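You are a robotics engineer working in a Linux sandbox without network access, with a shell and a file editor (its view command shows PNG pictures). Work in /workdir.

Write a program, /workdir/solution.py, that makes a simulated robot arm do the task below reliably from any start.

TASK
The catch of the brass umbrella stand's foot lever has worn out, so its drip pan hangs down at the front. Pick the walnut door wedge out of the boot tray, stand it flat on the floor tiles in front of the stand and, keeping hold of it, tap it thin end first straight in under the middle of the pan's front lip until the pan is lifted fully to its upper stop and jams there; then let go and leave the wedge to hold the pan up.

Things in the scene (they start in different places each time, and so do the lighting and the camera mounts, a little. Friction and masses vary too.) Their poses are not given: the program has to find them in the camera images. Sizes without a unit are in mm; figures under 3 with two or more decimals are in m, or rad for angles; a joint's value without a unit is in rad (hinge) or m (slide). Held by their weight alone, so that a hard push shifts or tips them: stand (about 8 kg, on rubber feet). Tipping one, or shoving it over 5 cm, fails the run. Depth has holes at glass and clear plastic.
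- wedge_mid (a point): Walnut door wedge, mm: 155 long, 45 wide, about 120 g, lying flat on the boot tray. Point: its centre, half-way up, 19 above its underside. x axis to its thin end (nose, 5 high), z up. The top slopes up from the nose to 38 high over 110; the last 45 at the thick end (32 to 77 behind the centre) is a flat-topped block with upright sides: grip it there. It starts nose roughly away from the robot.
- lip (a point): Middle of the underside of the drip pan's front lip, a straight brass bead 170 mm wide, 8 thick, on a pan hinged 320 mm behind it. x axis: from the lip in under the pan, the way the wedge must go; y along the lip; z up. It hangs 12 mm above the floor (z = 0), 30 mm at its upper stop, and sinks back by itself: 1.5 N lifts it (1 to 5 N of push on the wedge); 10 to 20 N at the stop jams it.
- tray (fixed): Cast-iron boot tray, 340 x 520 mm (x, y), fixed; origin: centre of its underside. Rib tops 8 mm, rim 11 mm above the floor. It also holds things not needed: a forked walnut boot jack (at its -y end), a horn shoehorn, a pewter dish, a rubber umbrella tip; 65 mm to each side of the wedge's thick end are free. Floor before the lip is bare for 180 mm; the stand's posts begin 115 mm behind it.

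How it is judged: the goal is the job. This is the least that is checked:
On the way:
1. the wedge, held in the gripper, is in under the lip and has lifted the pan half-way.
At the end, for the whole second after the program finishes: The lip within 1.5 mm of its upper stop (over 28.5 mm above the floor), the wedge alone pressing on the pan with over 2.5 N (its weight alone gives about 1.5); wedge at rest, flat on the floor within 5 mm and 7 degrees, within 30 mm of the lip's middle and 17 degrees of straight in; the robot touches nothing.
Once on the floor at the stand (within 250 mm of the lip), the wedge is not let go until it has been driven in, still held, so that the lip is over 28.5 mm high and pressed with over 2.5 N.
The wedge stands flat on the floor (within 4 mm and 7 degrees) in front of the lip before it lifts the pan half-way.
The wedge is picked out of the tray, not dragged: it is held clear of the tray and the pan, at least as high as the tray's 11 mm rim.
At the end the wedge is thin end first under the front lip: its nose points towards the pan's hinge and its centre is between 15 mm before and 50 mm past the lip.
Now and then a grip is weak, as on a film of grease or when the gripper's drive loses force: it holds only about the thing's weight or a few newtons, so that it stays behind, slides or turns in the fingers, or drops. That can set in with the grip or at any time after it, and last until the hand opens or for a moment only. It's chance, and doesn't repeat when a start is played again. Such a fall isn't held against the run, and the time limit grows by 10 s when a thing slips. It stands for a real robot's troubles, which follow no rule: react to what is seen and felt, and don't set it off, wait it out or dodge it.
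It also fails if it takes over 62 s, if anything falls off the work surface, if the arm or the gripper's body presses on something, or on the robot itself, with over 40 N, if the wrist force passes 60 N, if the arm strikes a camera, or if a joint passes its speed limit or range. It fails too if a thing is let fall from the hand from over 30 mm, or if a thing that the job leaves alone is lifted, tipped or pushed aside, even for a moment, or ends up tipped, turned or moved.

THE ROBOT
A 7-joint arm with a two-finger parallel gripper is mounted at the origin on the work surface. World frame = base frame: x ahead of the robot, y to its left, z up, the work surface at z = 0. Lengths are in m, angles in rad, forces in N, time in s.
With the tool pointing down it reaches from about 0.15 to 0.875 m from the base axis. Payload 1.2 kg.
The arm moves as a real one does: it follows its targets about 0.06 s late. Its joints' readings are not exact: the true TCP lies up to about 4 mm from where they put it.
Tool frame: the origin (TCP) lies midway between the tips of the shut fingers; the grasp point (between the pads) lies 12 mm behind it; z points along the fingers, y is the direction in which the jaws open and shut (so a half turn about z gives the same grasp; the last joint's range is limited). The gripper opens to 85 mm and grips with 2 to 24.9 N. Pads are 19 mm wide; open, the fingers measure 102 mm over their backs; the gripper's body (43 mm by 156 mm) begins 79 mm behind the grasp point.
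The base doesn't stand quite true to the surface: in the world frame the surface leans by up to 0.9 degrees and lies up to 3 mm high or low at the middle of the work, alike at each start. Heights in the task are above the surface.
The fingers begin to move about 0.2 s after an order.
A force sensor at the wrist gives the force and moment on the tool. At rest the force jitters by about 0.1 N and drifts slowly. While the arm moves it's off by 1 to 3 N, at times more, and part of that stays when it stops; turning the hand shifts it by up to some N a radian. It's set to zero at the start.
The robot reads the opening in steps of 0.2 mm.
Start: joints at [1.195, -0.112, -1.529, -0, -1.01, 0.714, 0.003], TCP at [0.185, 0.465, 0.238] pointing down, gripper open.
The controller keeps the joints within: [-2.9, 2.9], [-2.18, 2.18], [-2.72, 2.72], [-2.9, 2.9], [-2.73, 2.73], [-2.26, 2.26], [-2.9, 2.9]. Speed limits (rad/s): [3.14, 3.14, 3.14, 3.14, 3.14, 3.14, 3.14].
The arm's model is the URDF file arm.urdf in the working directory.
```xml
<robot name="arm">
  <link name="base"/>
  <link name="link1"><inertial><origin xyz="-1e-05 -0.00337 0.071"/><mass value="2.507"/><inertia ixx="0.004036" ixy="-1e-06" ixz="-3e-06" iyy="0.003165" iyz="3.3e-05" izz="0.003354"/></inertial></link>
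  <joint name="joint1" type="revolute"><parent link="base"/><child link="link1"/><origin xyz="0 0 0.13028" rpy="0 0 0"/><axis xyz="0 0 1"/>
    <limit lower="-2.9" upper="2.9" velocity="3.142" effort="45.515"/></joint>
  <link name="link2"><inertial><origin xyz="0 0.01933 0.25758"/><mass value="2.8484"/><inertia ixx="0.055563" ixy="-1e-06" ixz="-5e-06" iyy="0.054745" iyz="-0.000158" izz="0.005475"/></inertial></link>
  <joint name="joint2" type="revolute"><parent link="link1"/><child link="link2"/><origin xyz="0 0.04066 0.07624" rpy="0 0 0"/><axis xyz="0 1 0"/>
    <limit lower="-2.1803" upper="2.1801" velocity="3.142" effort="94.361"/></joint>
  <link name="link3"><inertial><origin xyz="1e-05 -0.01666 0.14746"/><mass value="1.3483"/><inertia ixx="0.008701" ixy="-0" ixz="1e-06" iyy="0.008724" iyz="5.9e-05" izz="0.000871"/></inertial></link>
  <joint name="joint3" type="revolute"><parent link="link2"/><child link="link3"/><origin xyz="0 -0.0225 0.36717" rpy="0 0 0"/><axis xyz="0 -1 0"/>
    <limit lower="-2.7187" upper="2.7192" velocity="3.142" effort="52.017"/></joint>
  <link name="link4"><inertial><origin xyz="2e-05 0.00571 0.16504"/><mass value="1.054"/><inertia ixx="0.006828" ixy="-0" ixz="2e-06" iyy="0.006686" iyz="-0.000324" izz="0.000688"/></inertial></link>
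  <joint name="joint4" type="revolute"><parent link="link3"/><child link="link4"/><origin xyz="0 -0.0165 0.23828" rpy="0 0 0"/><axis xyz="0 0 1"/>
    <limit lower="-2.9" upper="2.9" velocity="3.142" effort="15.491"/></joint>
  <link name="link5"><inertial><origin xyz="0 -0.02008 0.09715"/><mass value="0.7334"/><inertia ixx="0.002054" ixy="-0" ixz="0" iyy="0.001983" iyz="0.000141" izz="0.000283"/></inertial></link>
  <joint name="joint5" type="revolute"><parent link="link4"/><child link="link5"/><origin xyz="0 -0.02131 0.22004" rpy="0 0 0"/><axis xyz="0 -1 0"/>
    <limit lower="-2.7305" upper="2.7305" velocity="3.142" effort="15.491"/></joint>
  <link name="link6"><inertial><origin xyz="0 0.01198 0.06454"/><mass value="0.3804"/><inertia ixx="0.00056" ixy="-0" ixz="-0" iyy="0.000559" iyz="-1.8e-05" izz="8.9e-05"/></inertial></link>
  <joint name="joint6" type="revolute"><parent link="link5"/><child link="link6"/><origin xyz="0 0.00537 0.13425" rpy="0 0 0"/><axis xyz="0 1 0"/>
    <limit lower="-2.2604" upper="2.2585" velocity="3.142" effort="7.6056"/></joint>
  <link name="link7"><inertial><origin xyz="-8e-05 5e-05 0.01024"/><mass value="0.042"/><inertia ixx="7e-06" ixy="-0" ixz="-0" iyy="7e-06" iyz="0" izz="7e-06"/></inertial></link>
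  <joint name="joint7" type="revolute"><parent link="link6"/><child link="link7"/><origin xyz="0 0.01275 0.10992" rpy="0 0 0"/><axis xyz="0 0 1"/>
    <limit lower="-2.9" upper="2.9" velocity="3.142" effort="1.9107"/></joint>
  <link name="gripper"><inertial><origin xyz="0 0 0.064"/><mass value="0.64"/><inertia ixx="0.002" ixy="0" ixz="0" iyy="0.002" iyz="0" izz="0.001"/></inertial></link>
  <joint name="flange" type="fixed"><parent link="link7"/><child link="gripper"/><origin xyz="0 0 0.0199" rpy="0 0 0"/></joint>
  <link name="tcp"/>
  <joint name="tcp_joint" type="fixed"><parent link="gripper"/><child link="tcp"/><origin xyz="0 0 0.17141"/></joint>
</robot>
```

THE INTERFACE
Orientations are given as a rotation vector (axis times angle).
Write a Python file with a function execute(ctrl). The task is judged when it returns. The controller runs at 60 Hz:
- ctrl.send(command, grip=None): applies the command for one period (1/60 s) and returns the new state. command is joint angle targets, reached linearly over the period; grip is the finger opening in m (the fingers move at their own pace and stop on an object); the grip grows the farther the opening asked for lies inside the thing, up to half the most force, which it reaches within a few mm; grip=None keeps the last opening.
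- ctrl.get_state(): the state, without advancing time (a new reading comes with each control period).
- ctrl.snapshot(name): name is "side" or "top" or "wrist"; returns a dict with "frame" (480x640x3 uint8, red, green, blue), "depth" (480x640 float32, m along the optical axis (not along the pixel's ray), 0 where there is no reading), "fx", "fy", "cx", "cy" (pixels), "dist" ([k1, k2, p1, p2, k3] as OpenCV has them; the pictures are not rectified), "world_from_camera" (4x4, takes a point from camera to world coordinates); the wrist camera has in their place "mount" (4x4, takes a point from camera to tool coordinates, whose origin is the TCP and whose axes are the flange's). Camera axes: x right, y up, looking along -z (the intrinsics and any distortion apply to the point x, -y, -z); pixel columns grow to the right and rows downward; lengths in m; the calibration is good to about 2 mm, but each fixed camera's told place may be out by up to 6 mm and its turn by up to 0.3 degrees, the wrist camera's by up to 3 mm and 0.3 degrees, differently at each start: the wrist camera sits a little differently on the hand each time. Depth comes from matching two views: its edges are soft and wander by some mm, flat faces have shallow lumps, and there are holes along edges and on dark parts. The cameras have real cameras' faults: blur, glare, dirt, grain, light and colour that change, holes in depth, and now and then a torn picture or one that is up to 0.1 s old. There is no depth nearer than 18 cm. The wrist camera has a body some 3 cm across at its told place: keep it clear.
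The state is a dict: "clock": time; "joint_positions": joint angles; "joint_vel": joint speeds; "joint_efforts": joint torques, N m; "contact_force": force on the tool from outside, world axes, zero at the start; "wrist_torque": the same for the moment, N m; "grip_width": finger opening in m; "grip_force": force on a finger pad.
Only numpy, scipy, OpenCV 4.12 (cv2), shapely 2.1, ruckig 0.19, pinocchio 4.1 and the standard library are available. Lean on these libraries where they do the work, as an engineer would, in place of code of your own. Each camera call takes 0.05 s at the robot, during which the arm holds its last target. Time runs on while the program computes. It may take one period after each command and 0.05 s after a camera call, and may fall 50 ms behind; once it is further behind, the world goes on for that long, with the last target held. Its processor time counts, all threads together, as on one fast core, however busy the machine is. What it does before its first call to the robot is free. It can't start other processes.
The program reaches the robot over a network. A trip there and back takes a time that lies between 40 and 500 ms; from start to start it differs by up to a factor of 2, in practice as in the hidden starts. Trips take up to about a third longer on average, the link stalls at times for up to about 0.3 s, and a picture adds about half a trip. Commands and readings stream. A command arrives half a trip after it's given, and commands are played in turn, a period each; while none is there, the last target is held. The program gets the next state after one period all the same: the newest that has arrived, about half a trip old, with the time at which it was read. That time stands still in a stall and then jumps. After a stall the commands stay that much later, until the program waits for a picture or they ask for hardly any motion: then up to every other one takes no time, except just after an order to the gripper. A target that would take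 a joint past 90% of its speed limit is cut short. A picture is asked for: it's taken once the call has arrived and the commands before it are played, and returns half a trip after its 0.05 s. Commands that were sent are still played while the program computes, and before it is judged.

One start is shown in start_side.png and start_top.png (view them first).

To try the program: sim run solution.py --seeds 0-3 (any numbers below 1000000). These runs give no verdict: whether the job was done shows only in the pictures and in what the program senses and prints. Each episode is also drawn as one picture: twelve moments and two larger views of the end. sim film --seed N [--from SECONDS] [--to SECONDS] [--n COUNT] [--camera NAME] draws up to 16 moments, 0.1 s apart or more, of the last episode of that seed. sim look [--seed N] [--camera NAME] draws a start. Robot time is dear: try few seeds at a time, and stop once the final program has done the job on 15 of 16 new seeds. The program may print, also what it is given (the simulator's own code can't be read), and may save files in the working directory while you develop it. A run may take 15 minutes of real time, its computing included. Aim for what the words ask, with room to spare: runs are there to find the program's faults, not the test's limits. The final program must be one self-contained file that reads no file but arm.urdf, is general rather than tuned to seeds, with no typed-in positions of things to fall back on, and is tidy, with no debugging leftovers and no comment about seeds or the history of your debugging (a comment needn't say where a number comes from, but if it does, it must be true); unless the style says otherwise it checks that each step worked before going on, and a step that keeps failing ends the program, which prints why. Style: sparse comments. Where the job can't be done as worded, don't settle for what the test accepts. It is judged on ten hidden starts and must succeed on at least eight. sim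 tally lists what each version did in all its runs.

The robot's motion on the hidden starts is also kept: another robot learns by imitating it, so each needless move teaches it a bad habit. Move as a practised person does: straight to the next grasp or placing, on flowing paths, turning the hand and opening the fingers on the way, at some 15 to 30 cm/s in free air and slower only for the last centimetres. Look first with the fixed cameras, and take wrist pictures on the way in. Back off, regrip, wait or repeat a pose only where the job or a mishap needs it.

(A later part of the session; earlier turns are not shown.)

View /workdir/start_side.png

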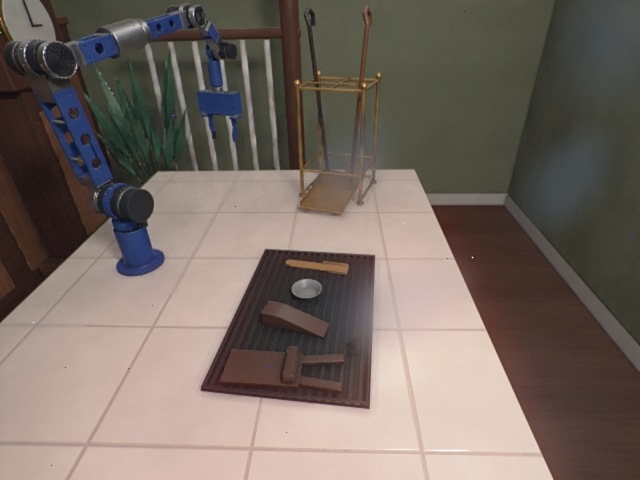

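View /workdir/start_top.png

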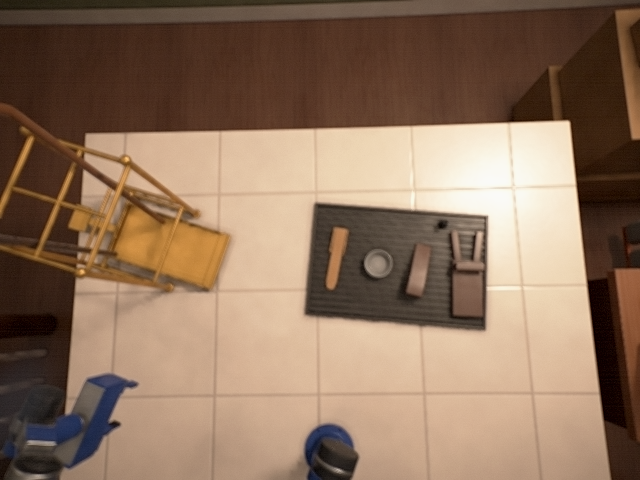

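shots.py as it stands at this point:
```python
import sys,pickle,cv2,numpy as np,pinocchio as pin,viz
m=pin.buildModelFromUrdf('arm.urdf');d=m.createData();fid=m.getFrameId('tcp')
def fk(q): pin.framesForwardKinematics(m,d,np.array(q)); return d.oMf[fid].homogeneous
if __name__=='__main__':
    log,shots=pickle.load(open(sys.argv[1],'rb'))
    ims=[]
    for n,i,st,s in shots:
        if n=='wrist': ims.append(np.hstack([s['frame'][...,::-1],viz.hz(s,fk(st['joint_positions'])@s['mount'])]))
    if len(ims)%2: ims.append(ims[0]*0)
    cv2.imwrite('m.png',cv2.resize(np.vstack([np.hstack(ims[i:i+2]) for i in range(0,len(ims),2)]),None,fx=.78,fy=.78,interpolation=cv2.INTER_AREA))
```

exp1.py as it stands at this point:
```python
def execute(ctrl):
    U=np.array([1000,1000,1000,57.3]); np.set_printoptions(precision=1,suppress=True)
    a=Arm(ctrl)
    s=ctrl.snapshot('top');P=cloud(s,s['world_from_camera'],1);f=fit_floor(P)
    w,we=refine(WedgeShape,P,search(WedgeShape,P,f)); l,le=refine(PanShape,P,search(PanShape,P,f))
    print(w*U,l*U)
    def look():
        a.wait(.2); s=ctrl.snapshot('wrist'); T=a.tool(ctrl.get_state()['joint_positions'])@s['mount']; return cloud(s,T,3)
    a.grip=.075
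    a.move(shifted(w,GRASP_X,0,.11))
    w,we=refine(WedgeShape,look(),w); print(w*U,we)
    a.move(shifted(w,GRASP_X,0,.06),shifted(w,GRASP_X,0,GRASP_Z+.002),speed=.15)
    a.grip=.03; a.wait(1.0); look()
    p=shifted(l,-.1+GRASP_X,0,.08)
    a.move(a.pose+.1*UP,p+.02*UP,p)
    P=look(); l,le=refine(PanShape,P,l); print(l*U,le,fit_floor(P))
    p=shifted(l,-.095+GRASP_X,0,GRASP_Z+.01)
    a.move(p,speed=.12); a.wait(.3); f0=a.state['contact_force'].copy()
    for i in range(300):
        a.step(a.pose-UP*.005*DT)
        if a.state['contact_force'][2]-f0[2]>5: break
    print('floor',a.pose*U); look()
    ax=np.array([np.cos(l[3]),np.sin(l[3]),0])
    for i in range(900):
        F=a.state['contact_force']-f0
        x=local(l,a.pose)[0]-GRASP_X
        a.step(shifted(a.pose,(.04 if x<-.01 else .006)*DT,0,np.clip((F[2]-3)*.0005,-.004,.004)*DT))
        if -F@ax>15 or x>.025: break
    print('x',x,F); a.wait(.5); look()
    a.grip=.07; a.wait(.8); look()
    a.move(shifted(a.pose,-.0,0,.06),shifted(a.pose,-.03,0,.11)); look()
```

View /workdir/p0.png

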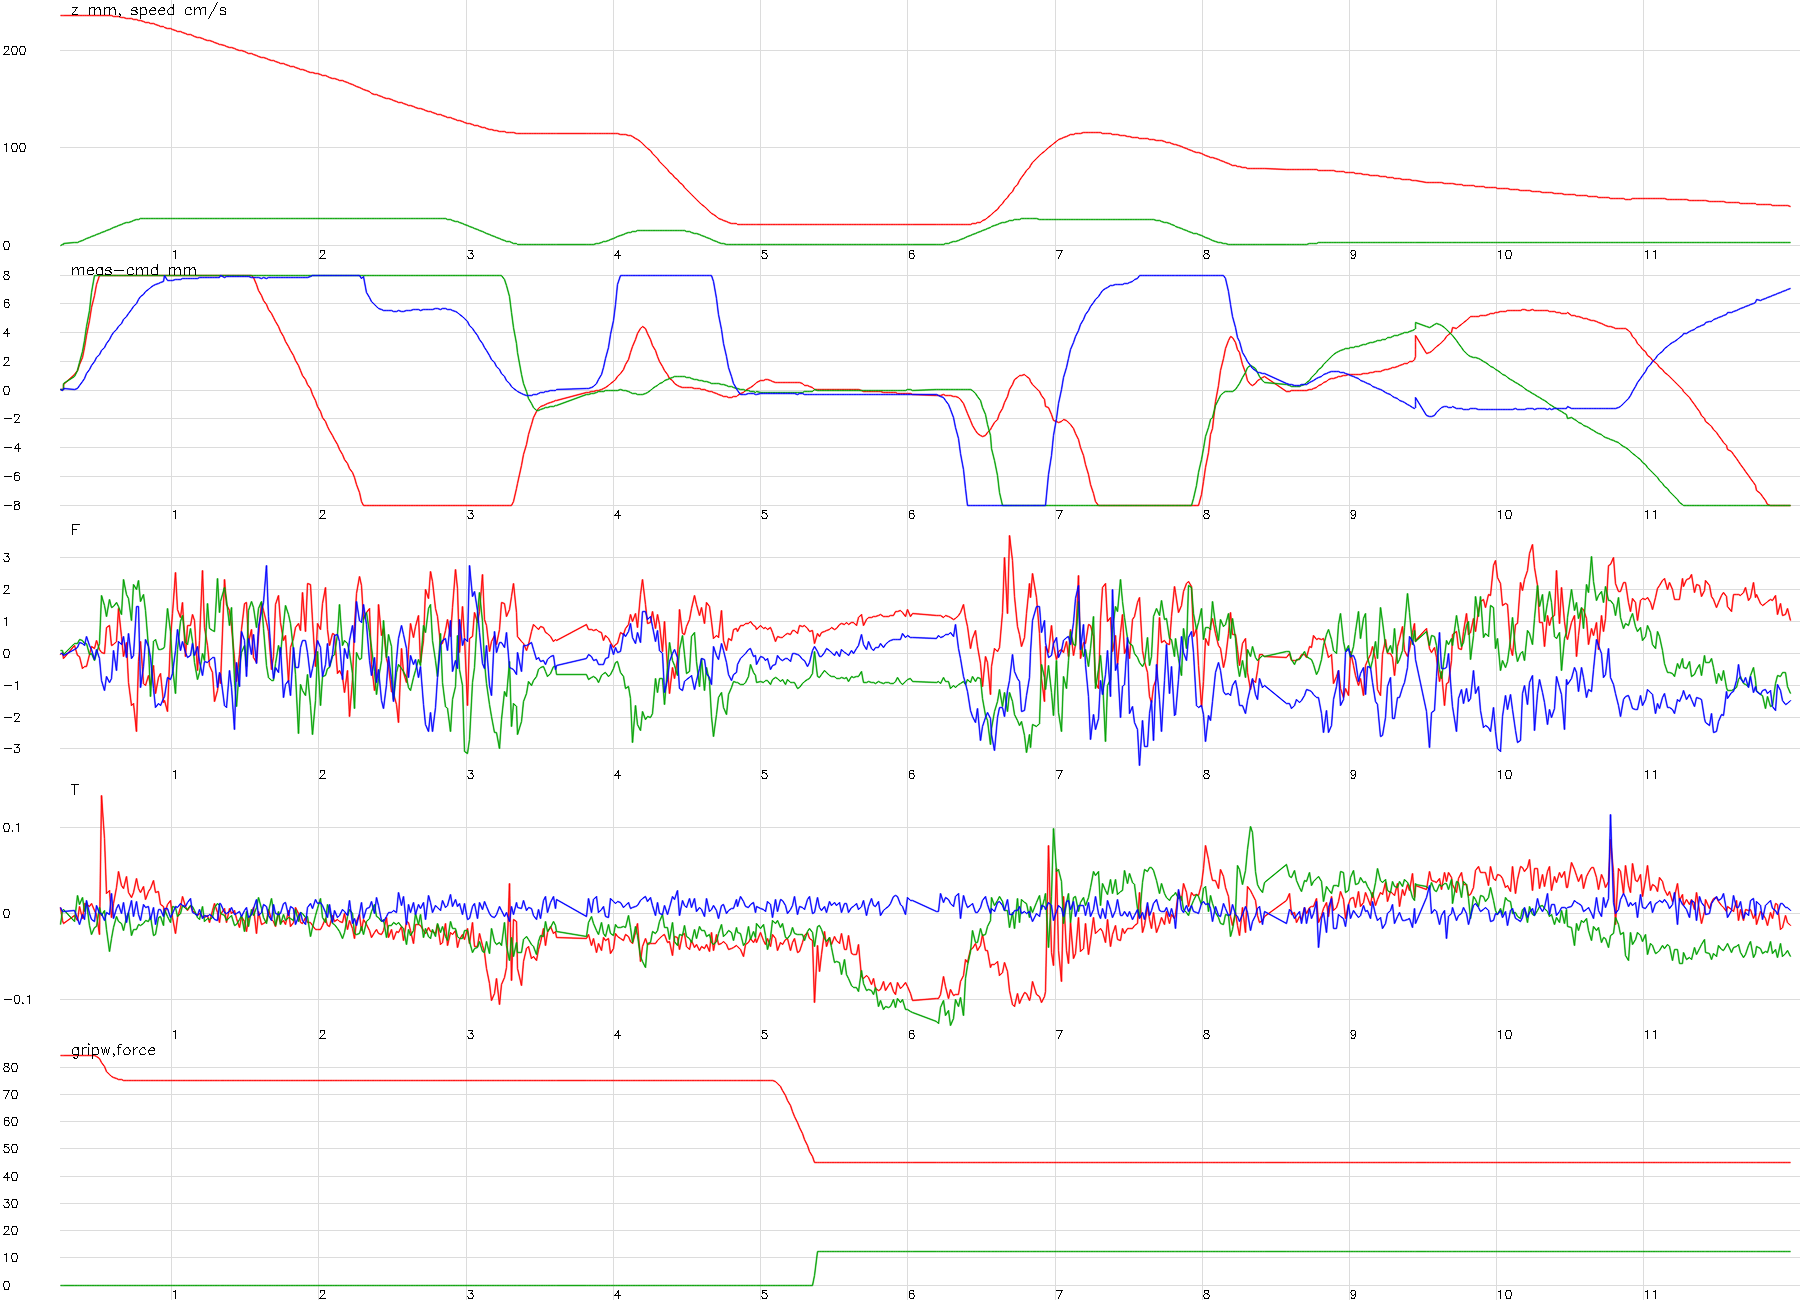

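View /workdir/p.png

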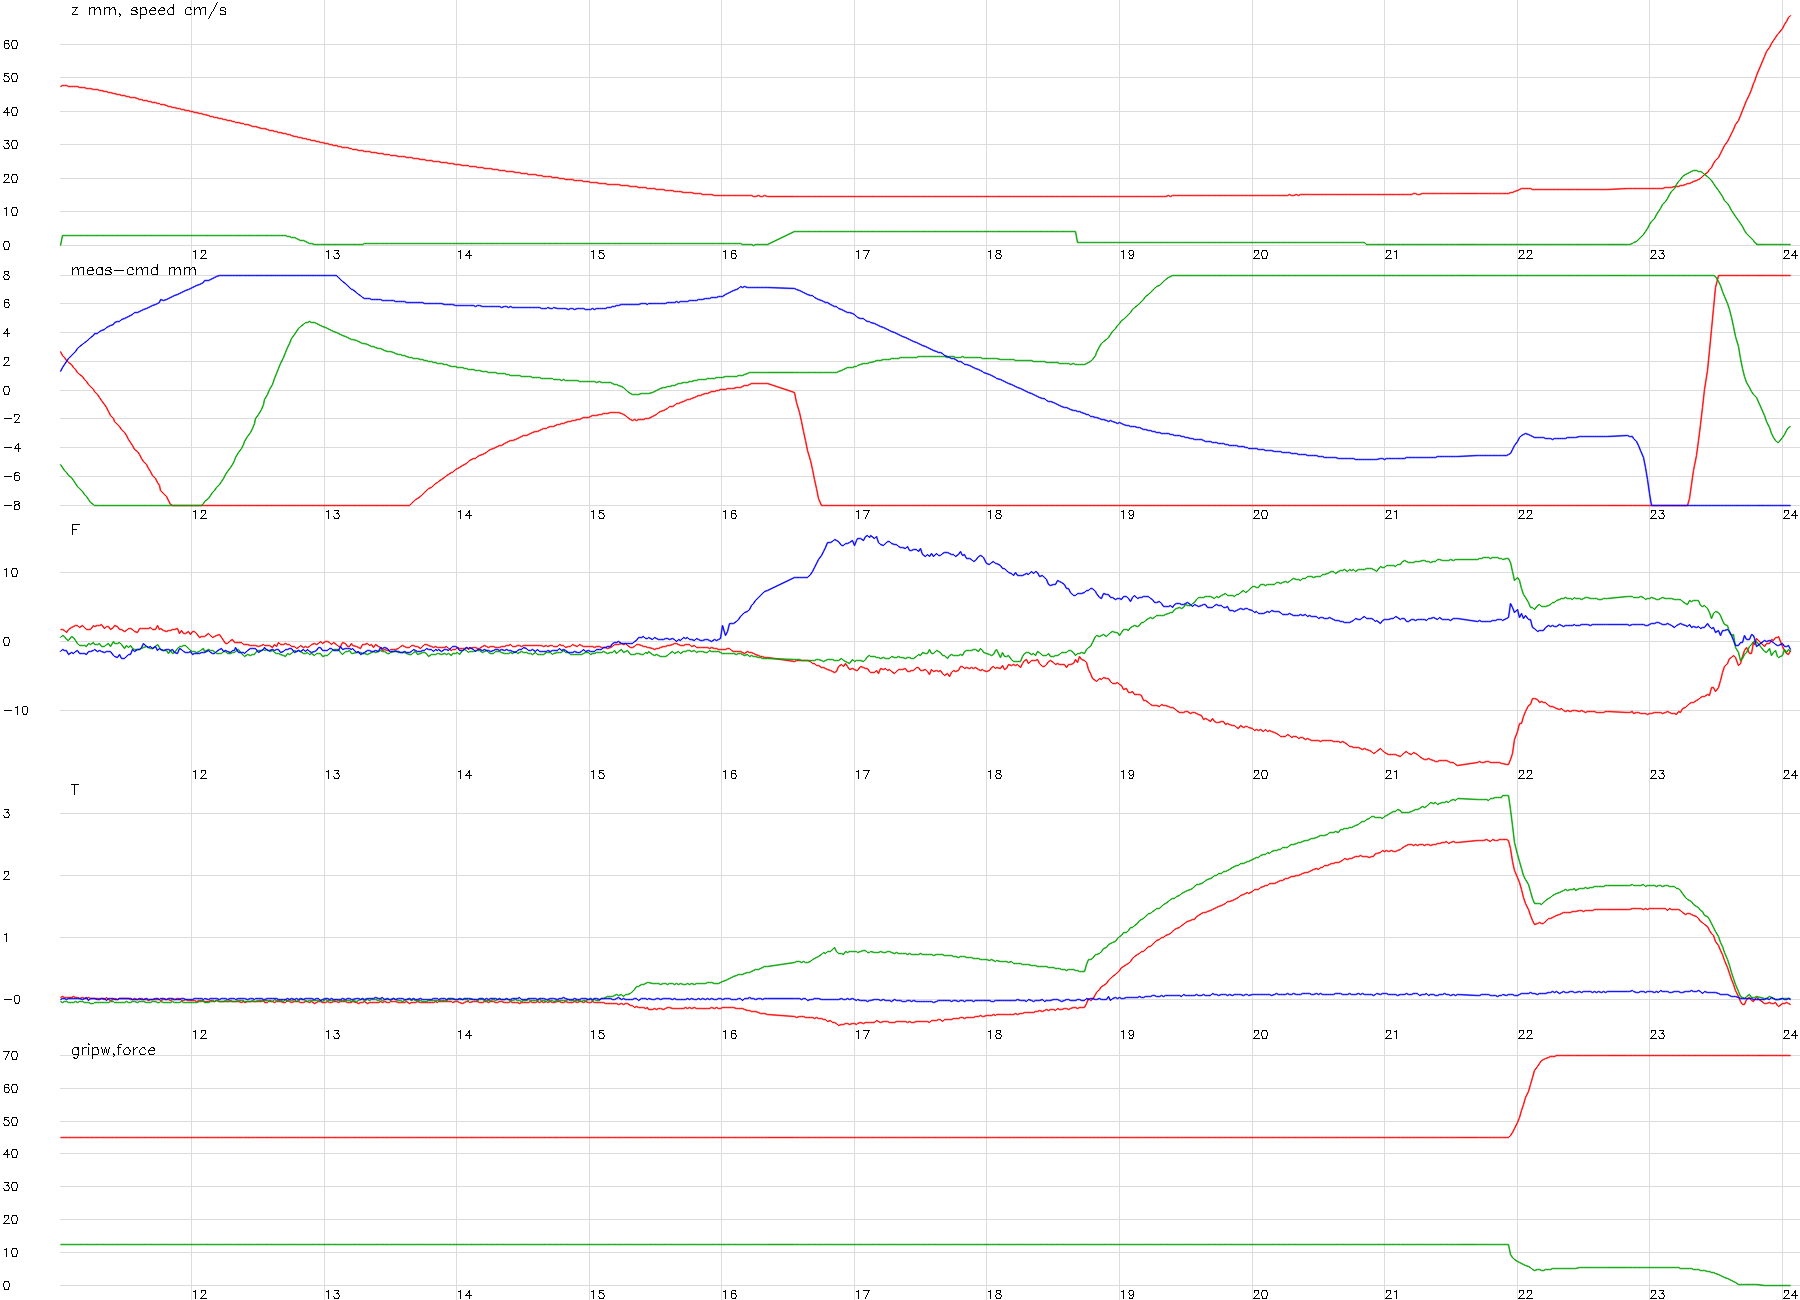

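```bash
cd /workdir; python3 - <<'E'
s=open('exp1.py').read()
s=s.replace("    w,we=refine(WedgeShape,look(),w); print(w*U,we)","    w0=w; w,we=refine(WedgeShape,look(),w); print(w*U,we); l[:3]+=(w-w0)[:3]")
s=s.replace("l,le=refine(PanShape,P,l); print(l*U,le,fit_floor(P))","print(l*U,fit_floor(P)*1000, fit_floor(P)@[*p[:2],1]*1000)")
s=s.replace("a.move(a.pose+.1*UP,p+.02*UP,p)","a.move(a.pose+.06*UP,speed=.15); look(); a.move(p)")
open('exp1.py','w').write(s)
E
cat base.py exp1.py rec.py > dev.py; sim run dev.py --seeds 1; f=$(ls -t data/r_*|head -1); python3 plot.py $f 4 30; python3 shots.py $f
```

View /workdir/p.png

View /workdir/m.png

```text
seed 1: ran (27.72 s, 0.18 s of it while the program computed)
  peaks (forces smoothed over 0.04 s; joint_speed as a share of its limit): {'wrist_N': 16.62, 'joint_speed': 0.26}
  printed:
    [ 558.3 -298.2    7.7    6.7] [488.2 325.8   2.4  74.9]
    [ 563.9 -309.9    9.1    0. ] 0.0021586416351772096
    [493.8 314.1   3.9  74.9] [-0.6  1.5  1. ] 0.9379419420082927
    floor [454.9 170.3   9.5  74.9]
    x 0.02363333333333043 [ -2.5 -15.1   5.3]
    log /workdir/data/r_88270342.pkl end 26.3167
seed 1 drawn, picture: /workdir/pics/film_14_1.png
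1 run
```

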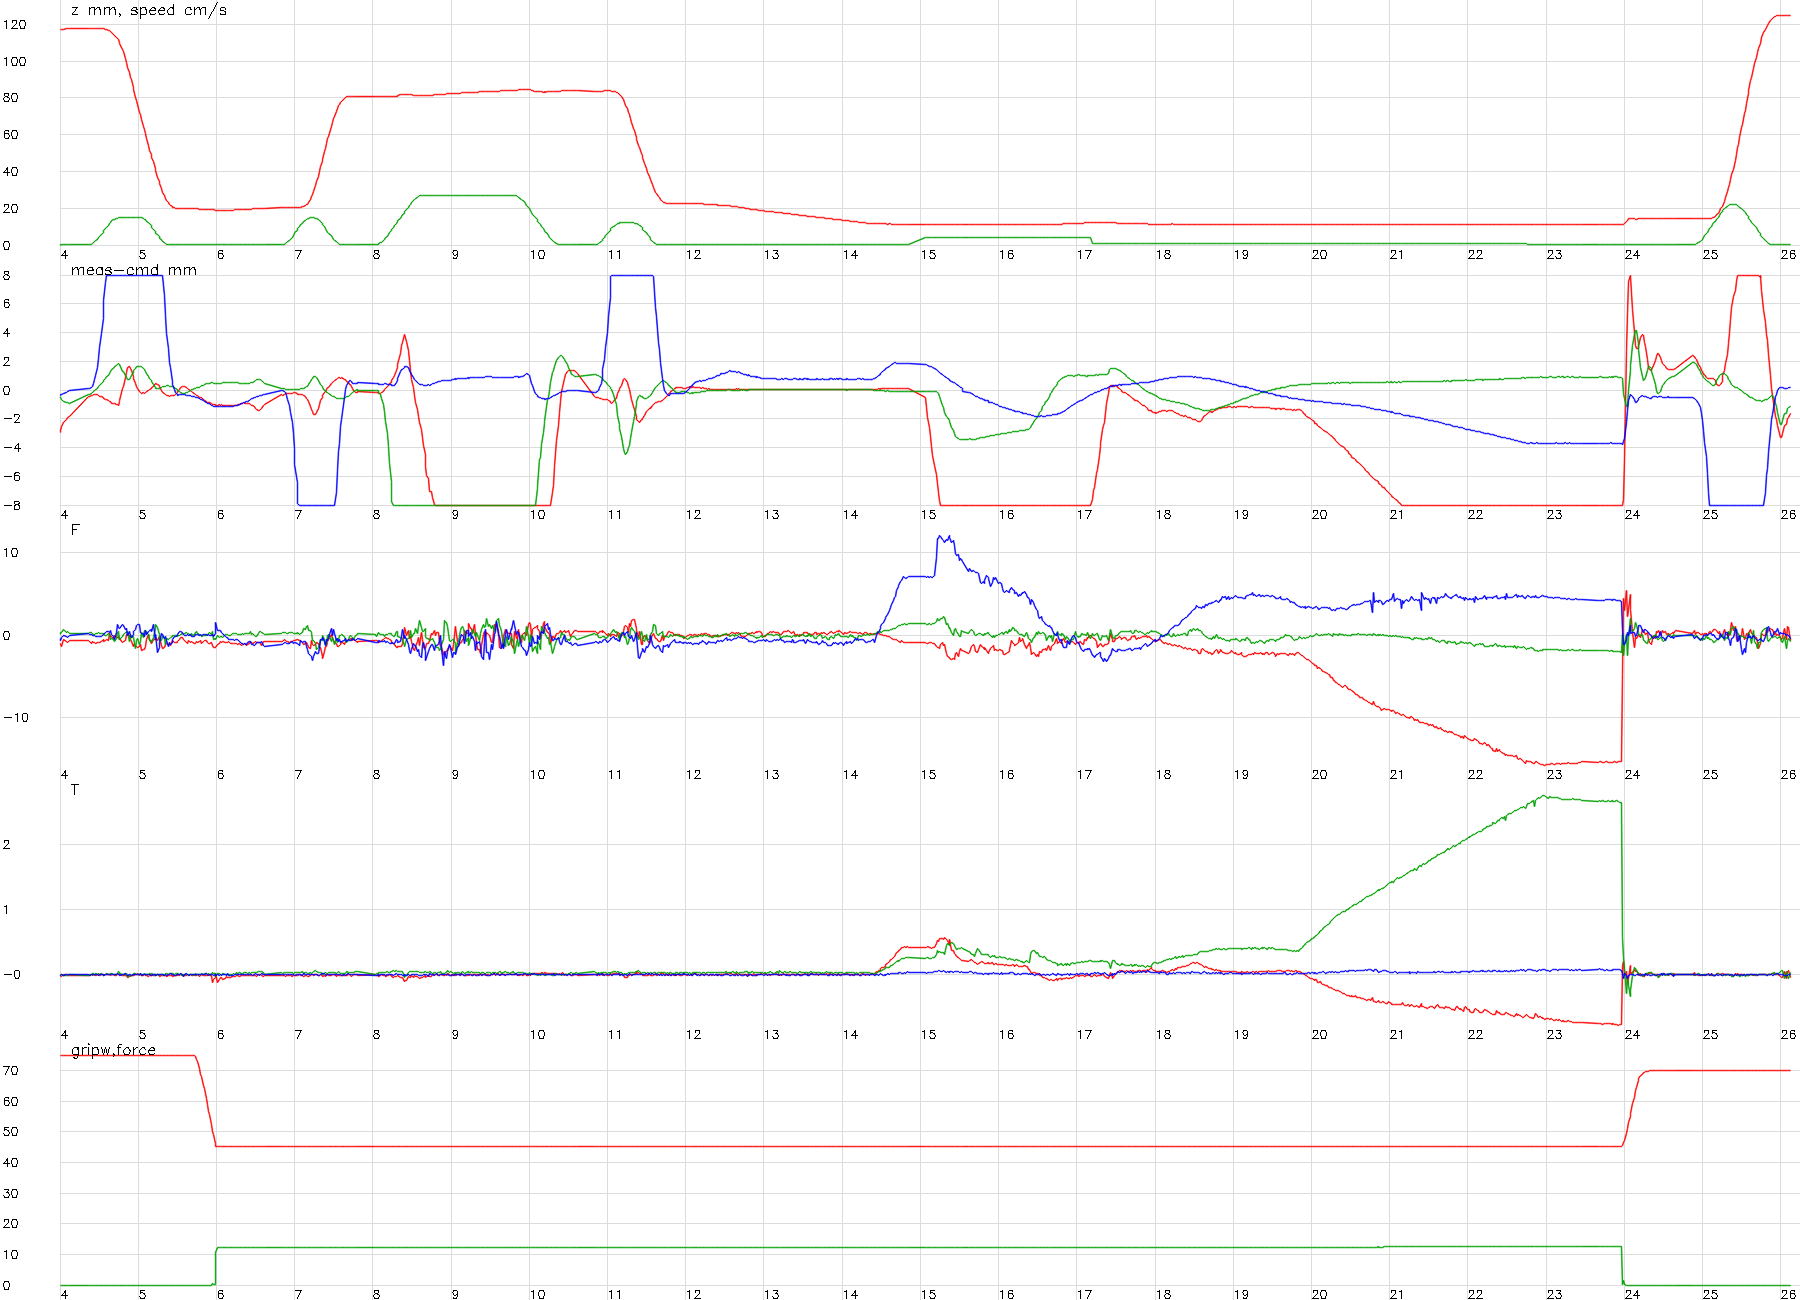

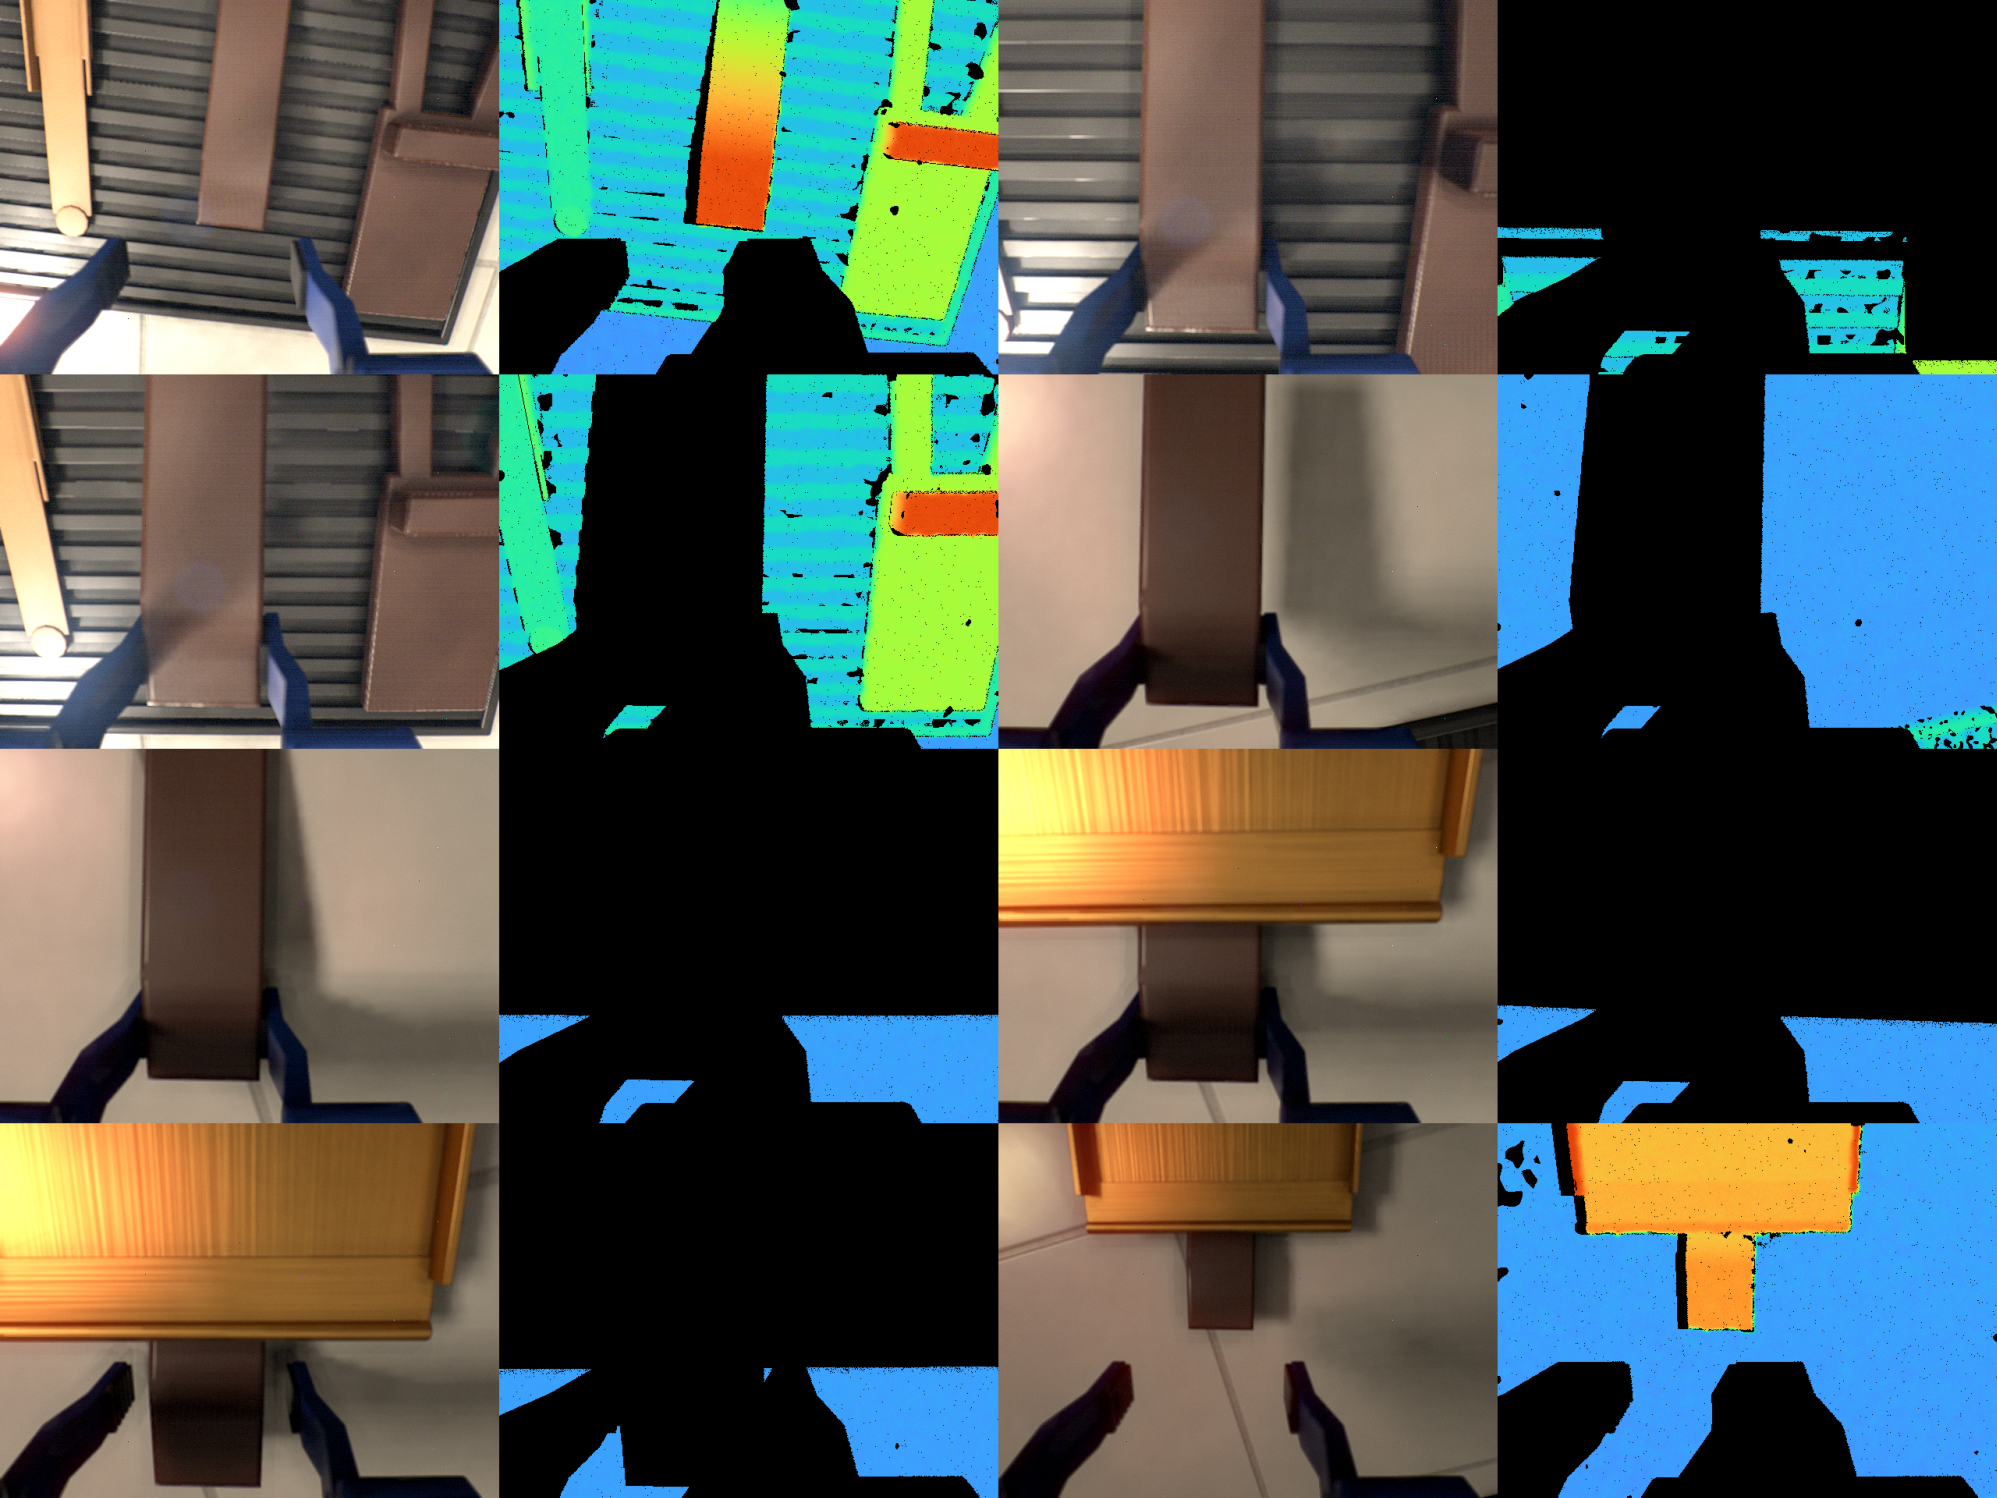

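```bash
cd /workdir; cat > comp.py <<'E'
import sys,pickle,numpy as np,pinocchio as pin
from shots import *
np.set_printoptions(precision=2,suppress=True,linewidth=220)
log,shots=pickle.load(open(sys.argv[1],'rb'))
t=np.array([l[2]['clock'] for l in log])
for tt in np.arange(float(sys.argv[2]),float(sys.argv[3]),float(sys.argv[4])):
    i=np.searchsorted(t,tt); q,g,s=log[i]; qm=s['joint_positions']; q=log[i-9][0]
    J=pin.computeFrameJacobian(m,d,qm,fid,pin.LOCAL_WORLD_ALIGNED)
    M=fk(qm);C=fk(q); F=np.mean([l[2]['contact_force'] for l in log[i-3:i+3]],0);T=np.mean([l[2]['wrist_torque'] for l in log[i-3:i+3]],0)
    Tt=T-np.cross(M[:3,2]*.1714,F)
    R=C[:3,:3]*[-1,1,-1]
    print(f'{tt:.1f}','p',M[:3,3]@R*1000,'rot',np.degrees(pin.log3(M[:3,:3]@C[:3,:3].T))@R,'F',F@R,'Tt',Tt@R,'| dq',(qm-q)[:6]*1000,'tau',(J.T@np.r_[F,Tt])[:6])
E
python3 comp.py data/r_88270342.pkl 13.6 25 .4
```

```text
13.6 p [ 283.29 -394.55   15.53] rot [-0.  0.  0.] F [ 0.14 -0.07 -0.72] Tt [ 0.02  0.06 -0.  ] | dq [ 0.12 -0.02 -0.02 -0.07  0.01 -0.01] tau [ 0.04  0.37 -0.33 -0.01 -0.03  0.01]
14.0 p [ 283.29 -394.56   13.53] rot [-0.    0.    0.01] F [ 0.33 -0.03 -1.01] Tt [0.01 0.09 0.  ] | dq [ 0.11 -0.01  0.   -0.05  0.02  0.02] tau [ 0.13  0.51 -0.44  0.04 -0.03 -0.01]
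14.4 p [ 283.31 -394.57   11.55] rot [-0.   -0.    0.01] F [ 0.18  0.13 -0.58] Tt [-0.01  0.05  0.  ] | dq [ 0.1  -0.01  0.04 -0.03  0.01 -0.  ] tau [ 0.11  0.31 -0.32  0.04 -0.06  0.03]
14.8 p [ 283.37 -394.68   11.38] rot [0.01 0.01 0.07] F [-0.86  1.29  6.86] Tt [0.2  0.1  0.03] | dq [ 0.1  -1.64  2.32 -0.06 -1.53  2.76] tau [ 0.06 -2.81  2.31  0.03 -0.46  0.69]
15.2 p [ 283.42 -394.77   11.3 ] rot [0.03 0.03 0.02] F [-1.31  1.67  9.85] Tt [0.2  0.09 0.05] | dq [-0.96 -1.95  1.75 -0.16 -1.45  2.95] tau [ 0.01 -4.16  3.48 -0.04 -0.52  0.85]
15.6 p [ 293.96 -398.01   11.34] rot [-0.23  0.25 -0.31] F [-1.83  0.45  8.41] Tt [0.15 0.05 0.04] | dq [-9.08 -3.26 -2.53 -6.12 -0.08  0.11] tau [-0.56 -3.73  3.21 -0.46 -0.25  0.59]
16.0 p [ 307.58 -397.65   11.35] rot [-0.18  0.29 -0.31] F [-1.83  0.1   6.33] Tt [ 0.15 -0.05  0.02] | dq [-12.05  -5.69  -7.38  -6.22  -0.12  -1.07] tau [-0.68 -2.86  2.38 -0.44 -0.21  0.45]
16.4 p [ 323.23 -397.2    11.36] rot [-0.12  0.32 -0.31] F [-1.53 -0.4   4.26] Tt [0.14 0.   0.01] | dq [-11.89  -5.73  -9.04  -5.9    0.05  -1.33] tau [-0.73 -1.95  1.63 -0.49 -0.13  0.31]
16.8 p [ 343.9  -393.75   11.41] rot [ 0.12  0.14 -0.28] F [-0.8   0.01 -0.78] Tt [-0.06  0.02  0.  ] | dq [-4.4  -3.72 -7.33 -0.46 -0.37 -0.87] tau [-0.31  0.48 -0.66 -0.28 -0.24  0.13]
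17.2 p [ 361.78 -393.57   12.11] rot [0.11 0.   0.08] F [-0.3  -0.04 -2.2 ] Tt [-0.01  0.16  0.01] | dq [-2.59 -3.82 -5.08  1.28 -0.34 -0.16] tau [-0.12  1.31 -1.3  -0.21 -0.31  0.15]
17.6 p [ 370.99 -393.51   11.81] rot [ 0.1  -0.08  0.06] F [-0.43  0.44 -1.78] Tt [-0.02  0.08  0.04] | dq [ 0.66 -0.9  -1.    2.29  1.38  1.61] tau [ 0.03  1.12 -1.27 -0.08 -0.41  0.22]
18.0 p [ 371.99 -394.98   11.41] rot [-0.   -0.01 -0.06] F [-0.62  0.39 -0.67] Tt [0.   0.07 0.03] | dq [-1.53 -1.24 -0.56  0.1   0.48  1.06] tau [-0.07  0.55 -0.78 -0.12 -0.39  0.26]
18.4 p [ 374.09 -395.61   11.4 ] rot [-0.12  0.08  0.03] F [-1.6   0.25  2.25] Tt [0.1  0.01 0.03] | dq [-0.91 -1.5   0.14 -2.47  0.05  1.13] tau [-0.51 -0.89  0.32 -0.34 -0.49  0.47]
18.8 p [ 377.11 -395.82   11.37] rot [-0.15 -0.01 -0.01] F [-1.89 -0.22  4.16] Tt [0.11 0.07 0.03] | dq [-0.87 -1.15  0.2  -1.74  0.73  0.03] tau [-0.81 -1.93  1.31 -0.58 -0.35  0.47]
19.2 p [ 379.6  -395.04   11.33] rot [-0.05 -0.02 -0.01] F [-2.37 -0.6   4.91] Tt [0.15 0.   0.02] | dq [-0.72 -0.89 -0.44 -0.38  0.49 -0.01] tau [-1.14 -2.35  1.66 -0.74 -0.32  0.47]
19.6 p [ 381.82 -394.42   11.31] rot [0.02 0.01 0.  ] F [-2.23 -0.39  4.44] Tt [0.13 0.01 0.02] | dq [-0.46 -0.54 -1.11  0.04  0.11 -0.11] tau [-1.01 -2.09  1.4  -0.66 -0.36  0.48]
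20.0 p [ 383.45 -394.13   11.33] rot [ 0.07  0.1  -0.01] F [-3.33 -0.13  3.37] Tt [-0.04 -0.02  0.03] | dq [-0.83 -0.31 -1.57 -0.32 -0.92 -0.06] tau [-1.34 -1.46  0.47 -0.98 -0.7   0.63]
20.4 p [ 383.97 -394.07   11.34] rot [ 0.15  0.3  -0.03] F [-6.12  0.07  3.21] Tt [-0.3  -0.09  0.05] | dq [-1.99 -0.5  -2.07 -2.03 -2.53  1.45] tau [-2.34 -1.19 -0.56 -1.82 -1.37  1.04]
20.8 p [ 384.17 -394.03   11.31] rot [ 0.23  0.53 -0.07] F [-8.38  0.08  4.05] Tt [-0.42 -0.18  0.06] | dq [-3.43 -0.74 -2.71 -3.92 -4.49  2.88] tau [-3.22 -1.49 -0.89 -2.46 -1.85  1.38]
21.2 p [ 384.46 -393.99   11.28] rot [ 0.32  0.76 -0.17] F [-9.79 -0.28  4.13] Tt [-0.42 -0.14  0.03] | dq [-4.82 -0.62 -3.28 -5.69 -6.25  4.33] tau [-3.94 -1.37 -1.29 -2.96 -2.2   1.64]
21.6 p [ 384.8  -393.96   11.26] rot [ 0.4   0.97 -0.26] F [-11.2   -0.67   4.41] Tt [-0.39 -0.1   0.03] | dq [-6.25 -0.61 -4.01 -7.3  -7.85  5.7 ] tau [-4.64 -1.33 -1.62 -3.46 -2.55  1.91]
22.0 p [ 385.04 -393.89   11.24] rot [ 0.5   1.2  -0.32] F [-12.47  -0.94   4.37] Tt [-0.38 -0.05  0.02] | dq [-7.63 -0.41 -4.66 -9.07 -9.61  7.16] tau [-5.25 -1.12 -2.09 -3.92 -2.91  2.18]
22.4 p [ 385.31 -393.8    11.19] rot [ 0.59  1.43 -0.36] F [-14.02  -1.3    4.56] Tt [-0.37 -0.04  0.02] | dq [ -9.    -0.34  -5.5  -10.74 -11.31   8.51] tau [-6.   -1.05 -2.49 -4.44 -3.28  2.46]
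22.8 p [ 385.62 -393.71   11.18] rot [ 0.68  1.67 -0.4 ] F [-15.38  -1.63   4.63] Tt [-0.37 -0.02  0.03] | dq [-10.32  -0.13  -6.2  -12.52 -13.16   9.93] tau [-6.65 -0.93 -2.89 -4.93 -3.63  2.71]
23.2 p [ 385.71 -393.67   11.17] rot [ 0.72  1.75 -0.47] F [-15.56  -1.82   4.47] Tt [-0.41  0.01  0.03] | dq [-10.32   0.56  -5.64 -12.96 -13.34  11.11] tau [-6.79 -0.84 -2.96 -5.07 -3.64  2.71]
23.6 p [ 385.71 -393.67   11.18] rot [ 0.73  1.76 -0.46] F [-15.37  -1.84   4.29] Tt [-0.43  0.02  0.03] | dq [-10.33   0.67  -5.52 -12.96 -13.19  11.47] tau [-6.73 -0.78 -2.96 -5.05 -3.57  2.65]
24.0 p [ 404.72 -395.73   12.61] rot [-0.08 -0.68 -0.62] F [ 2.24 -1.02 -0.28] Tt [ 0.2   0.46 -0.02] | dq [-3.24  1.41 -3.64  7.59  5.58 -8.96] tau [ 0.45  0.17  0.68  0.16  0.49 -0.23]
24.4 p [ 404.31 -394.59   14.41] rot [-0.11 -0.24 -0.11] F [-0.   -0.25 -0.23] Tt [ 0.04 -0.01 -0.  ] | dq [ 1.69  1.28  0.4   1.68  0.88 -4.39] tau [-0.11  0.12 -0.04 -0.04  0.04 -0.03]
24.8 p [ 404.41 -392.65   14.33] rot [-0.01 -0.04  0.27] F [ 0.34 -0.05 -0.21] Tt [ 0.02  0.06 -0.  ] | dq [ 5.18  1.23  0.29  0.36  0.12 -1.37] tau [ 0.11  0.12 -0.01  0.05  0.05 -0.03]
```

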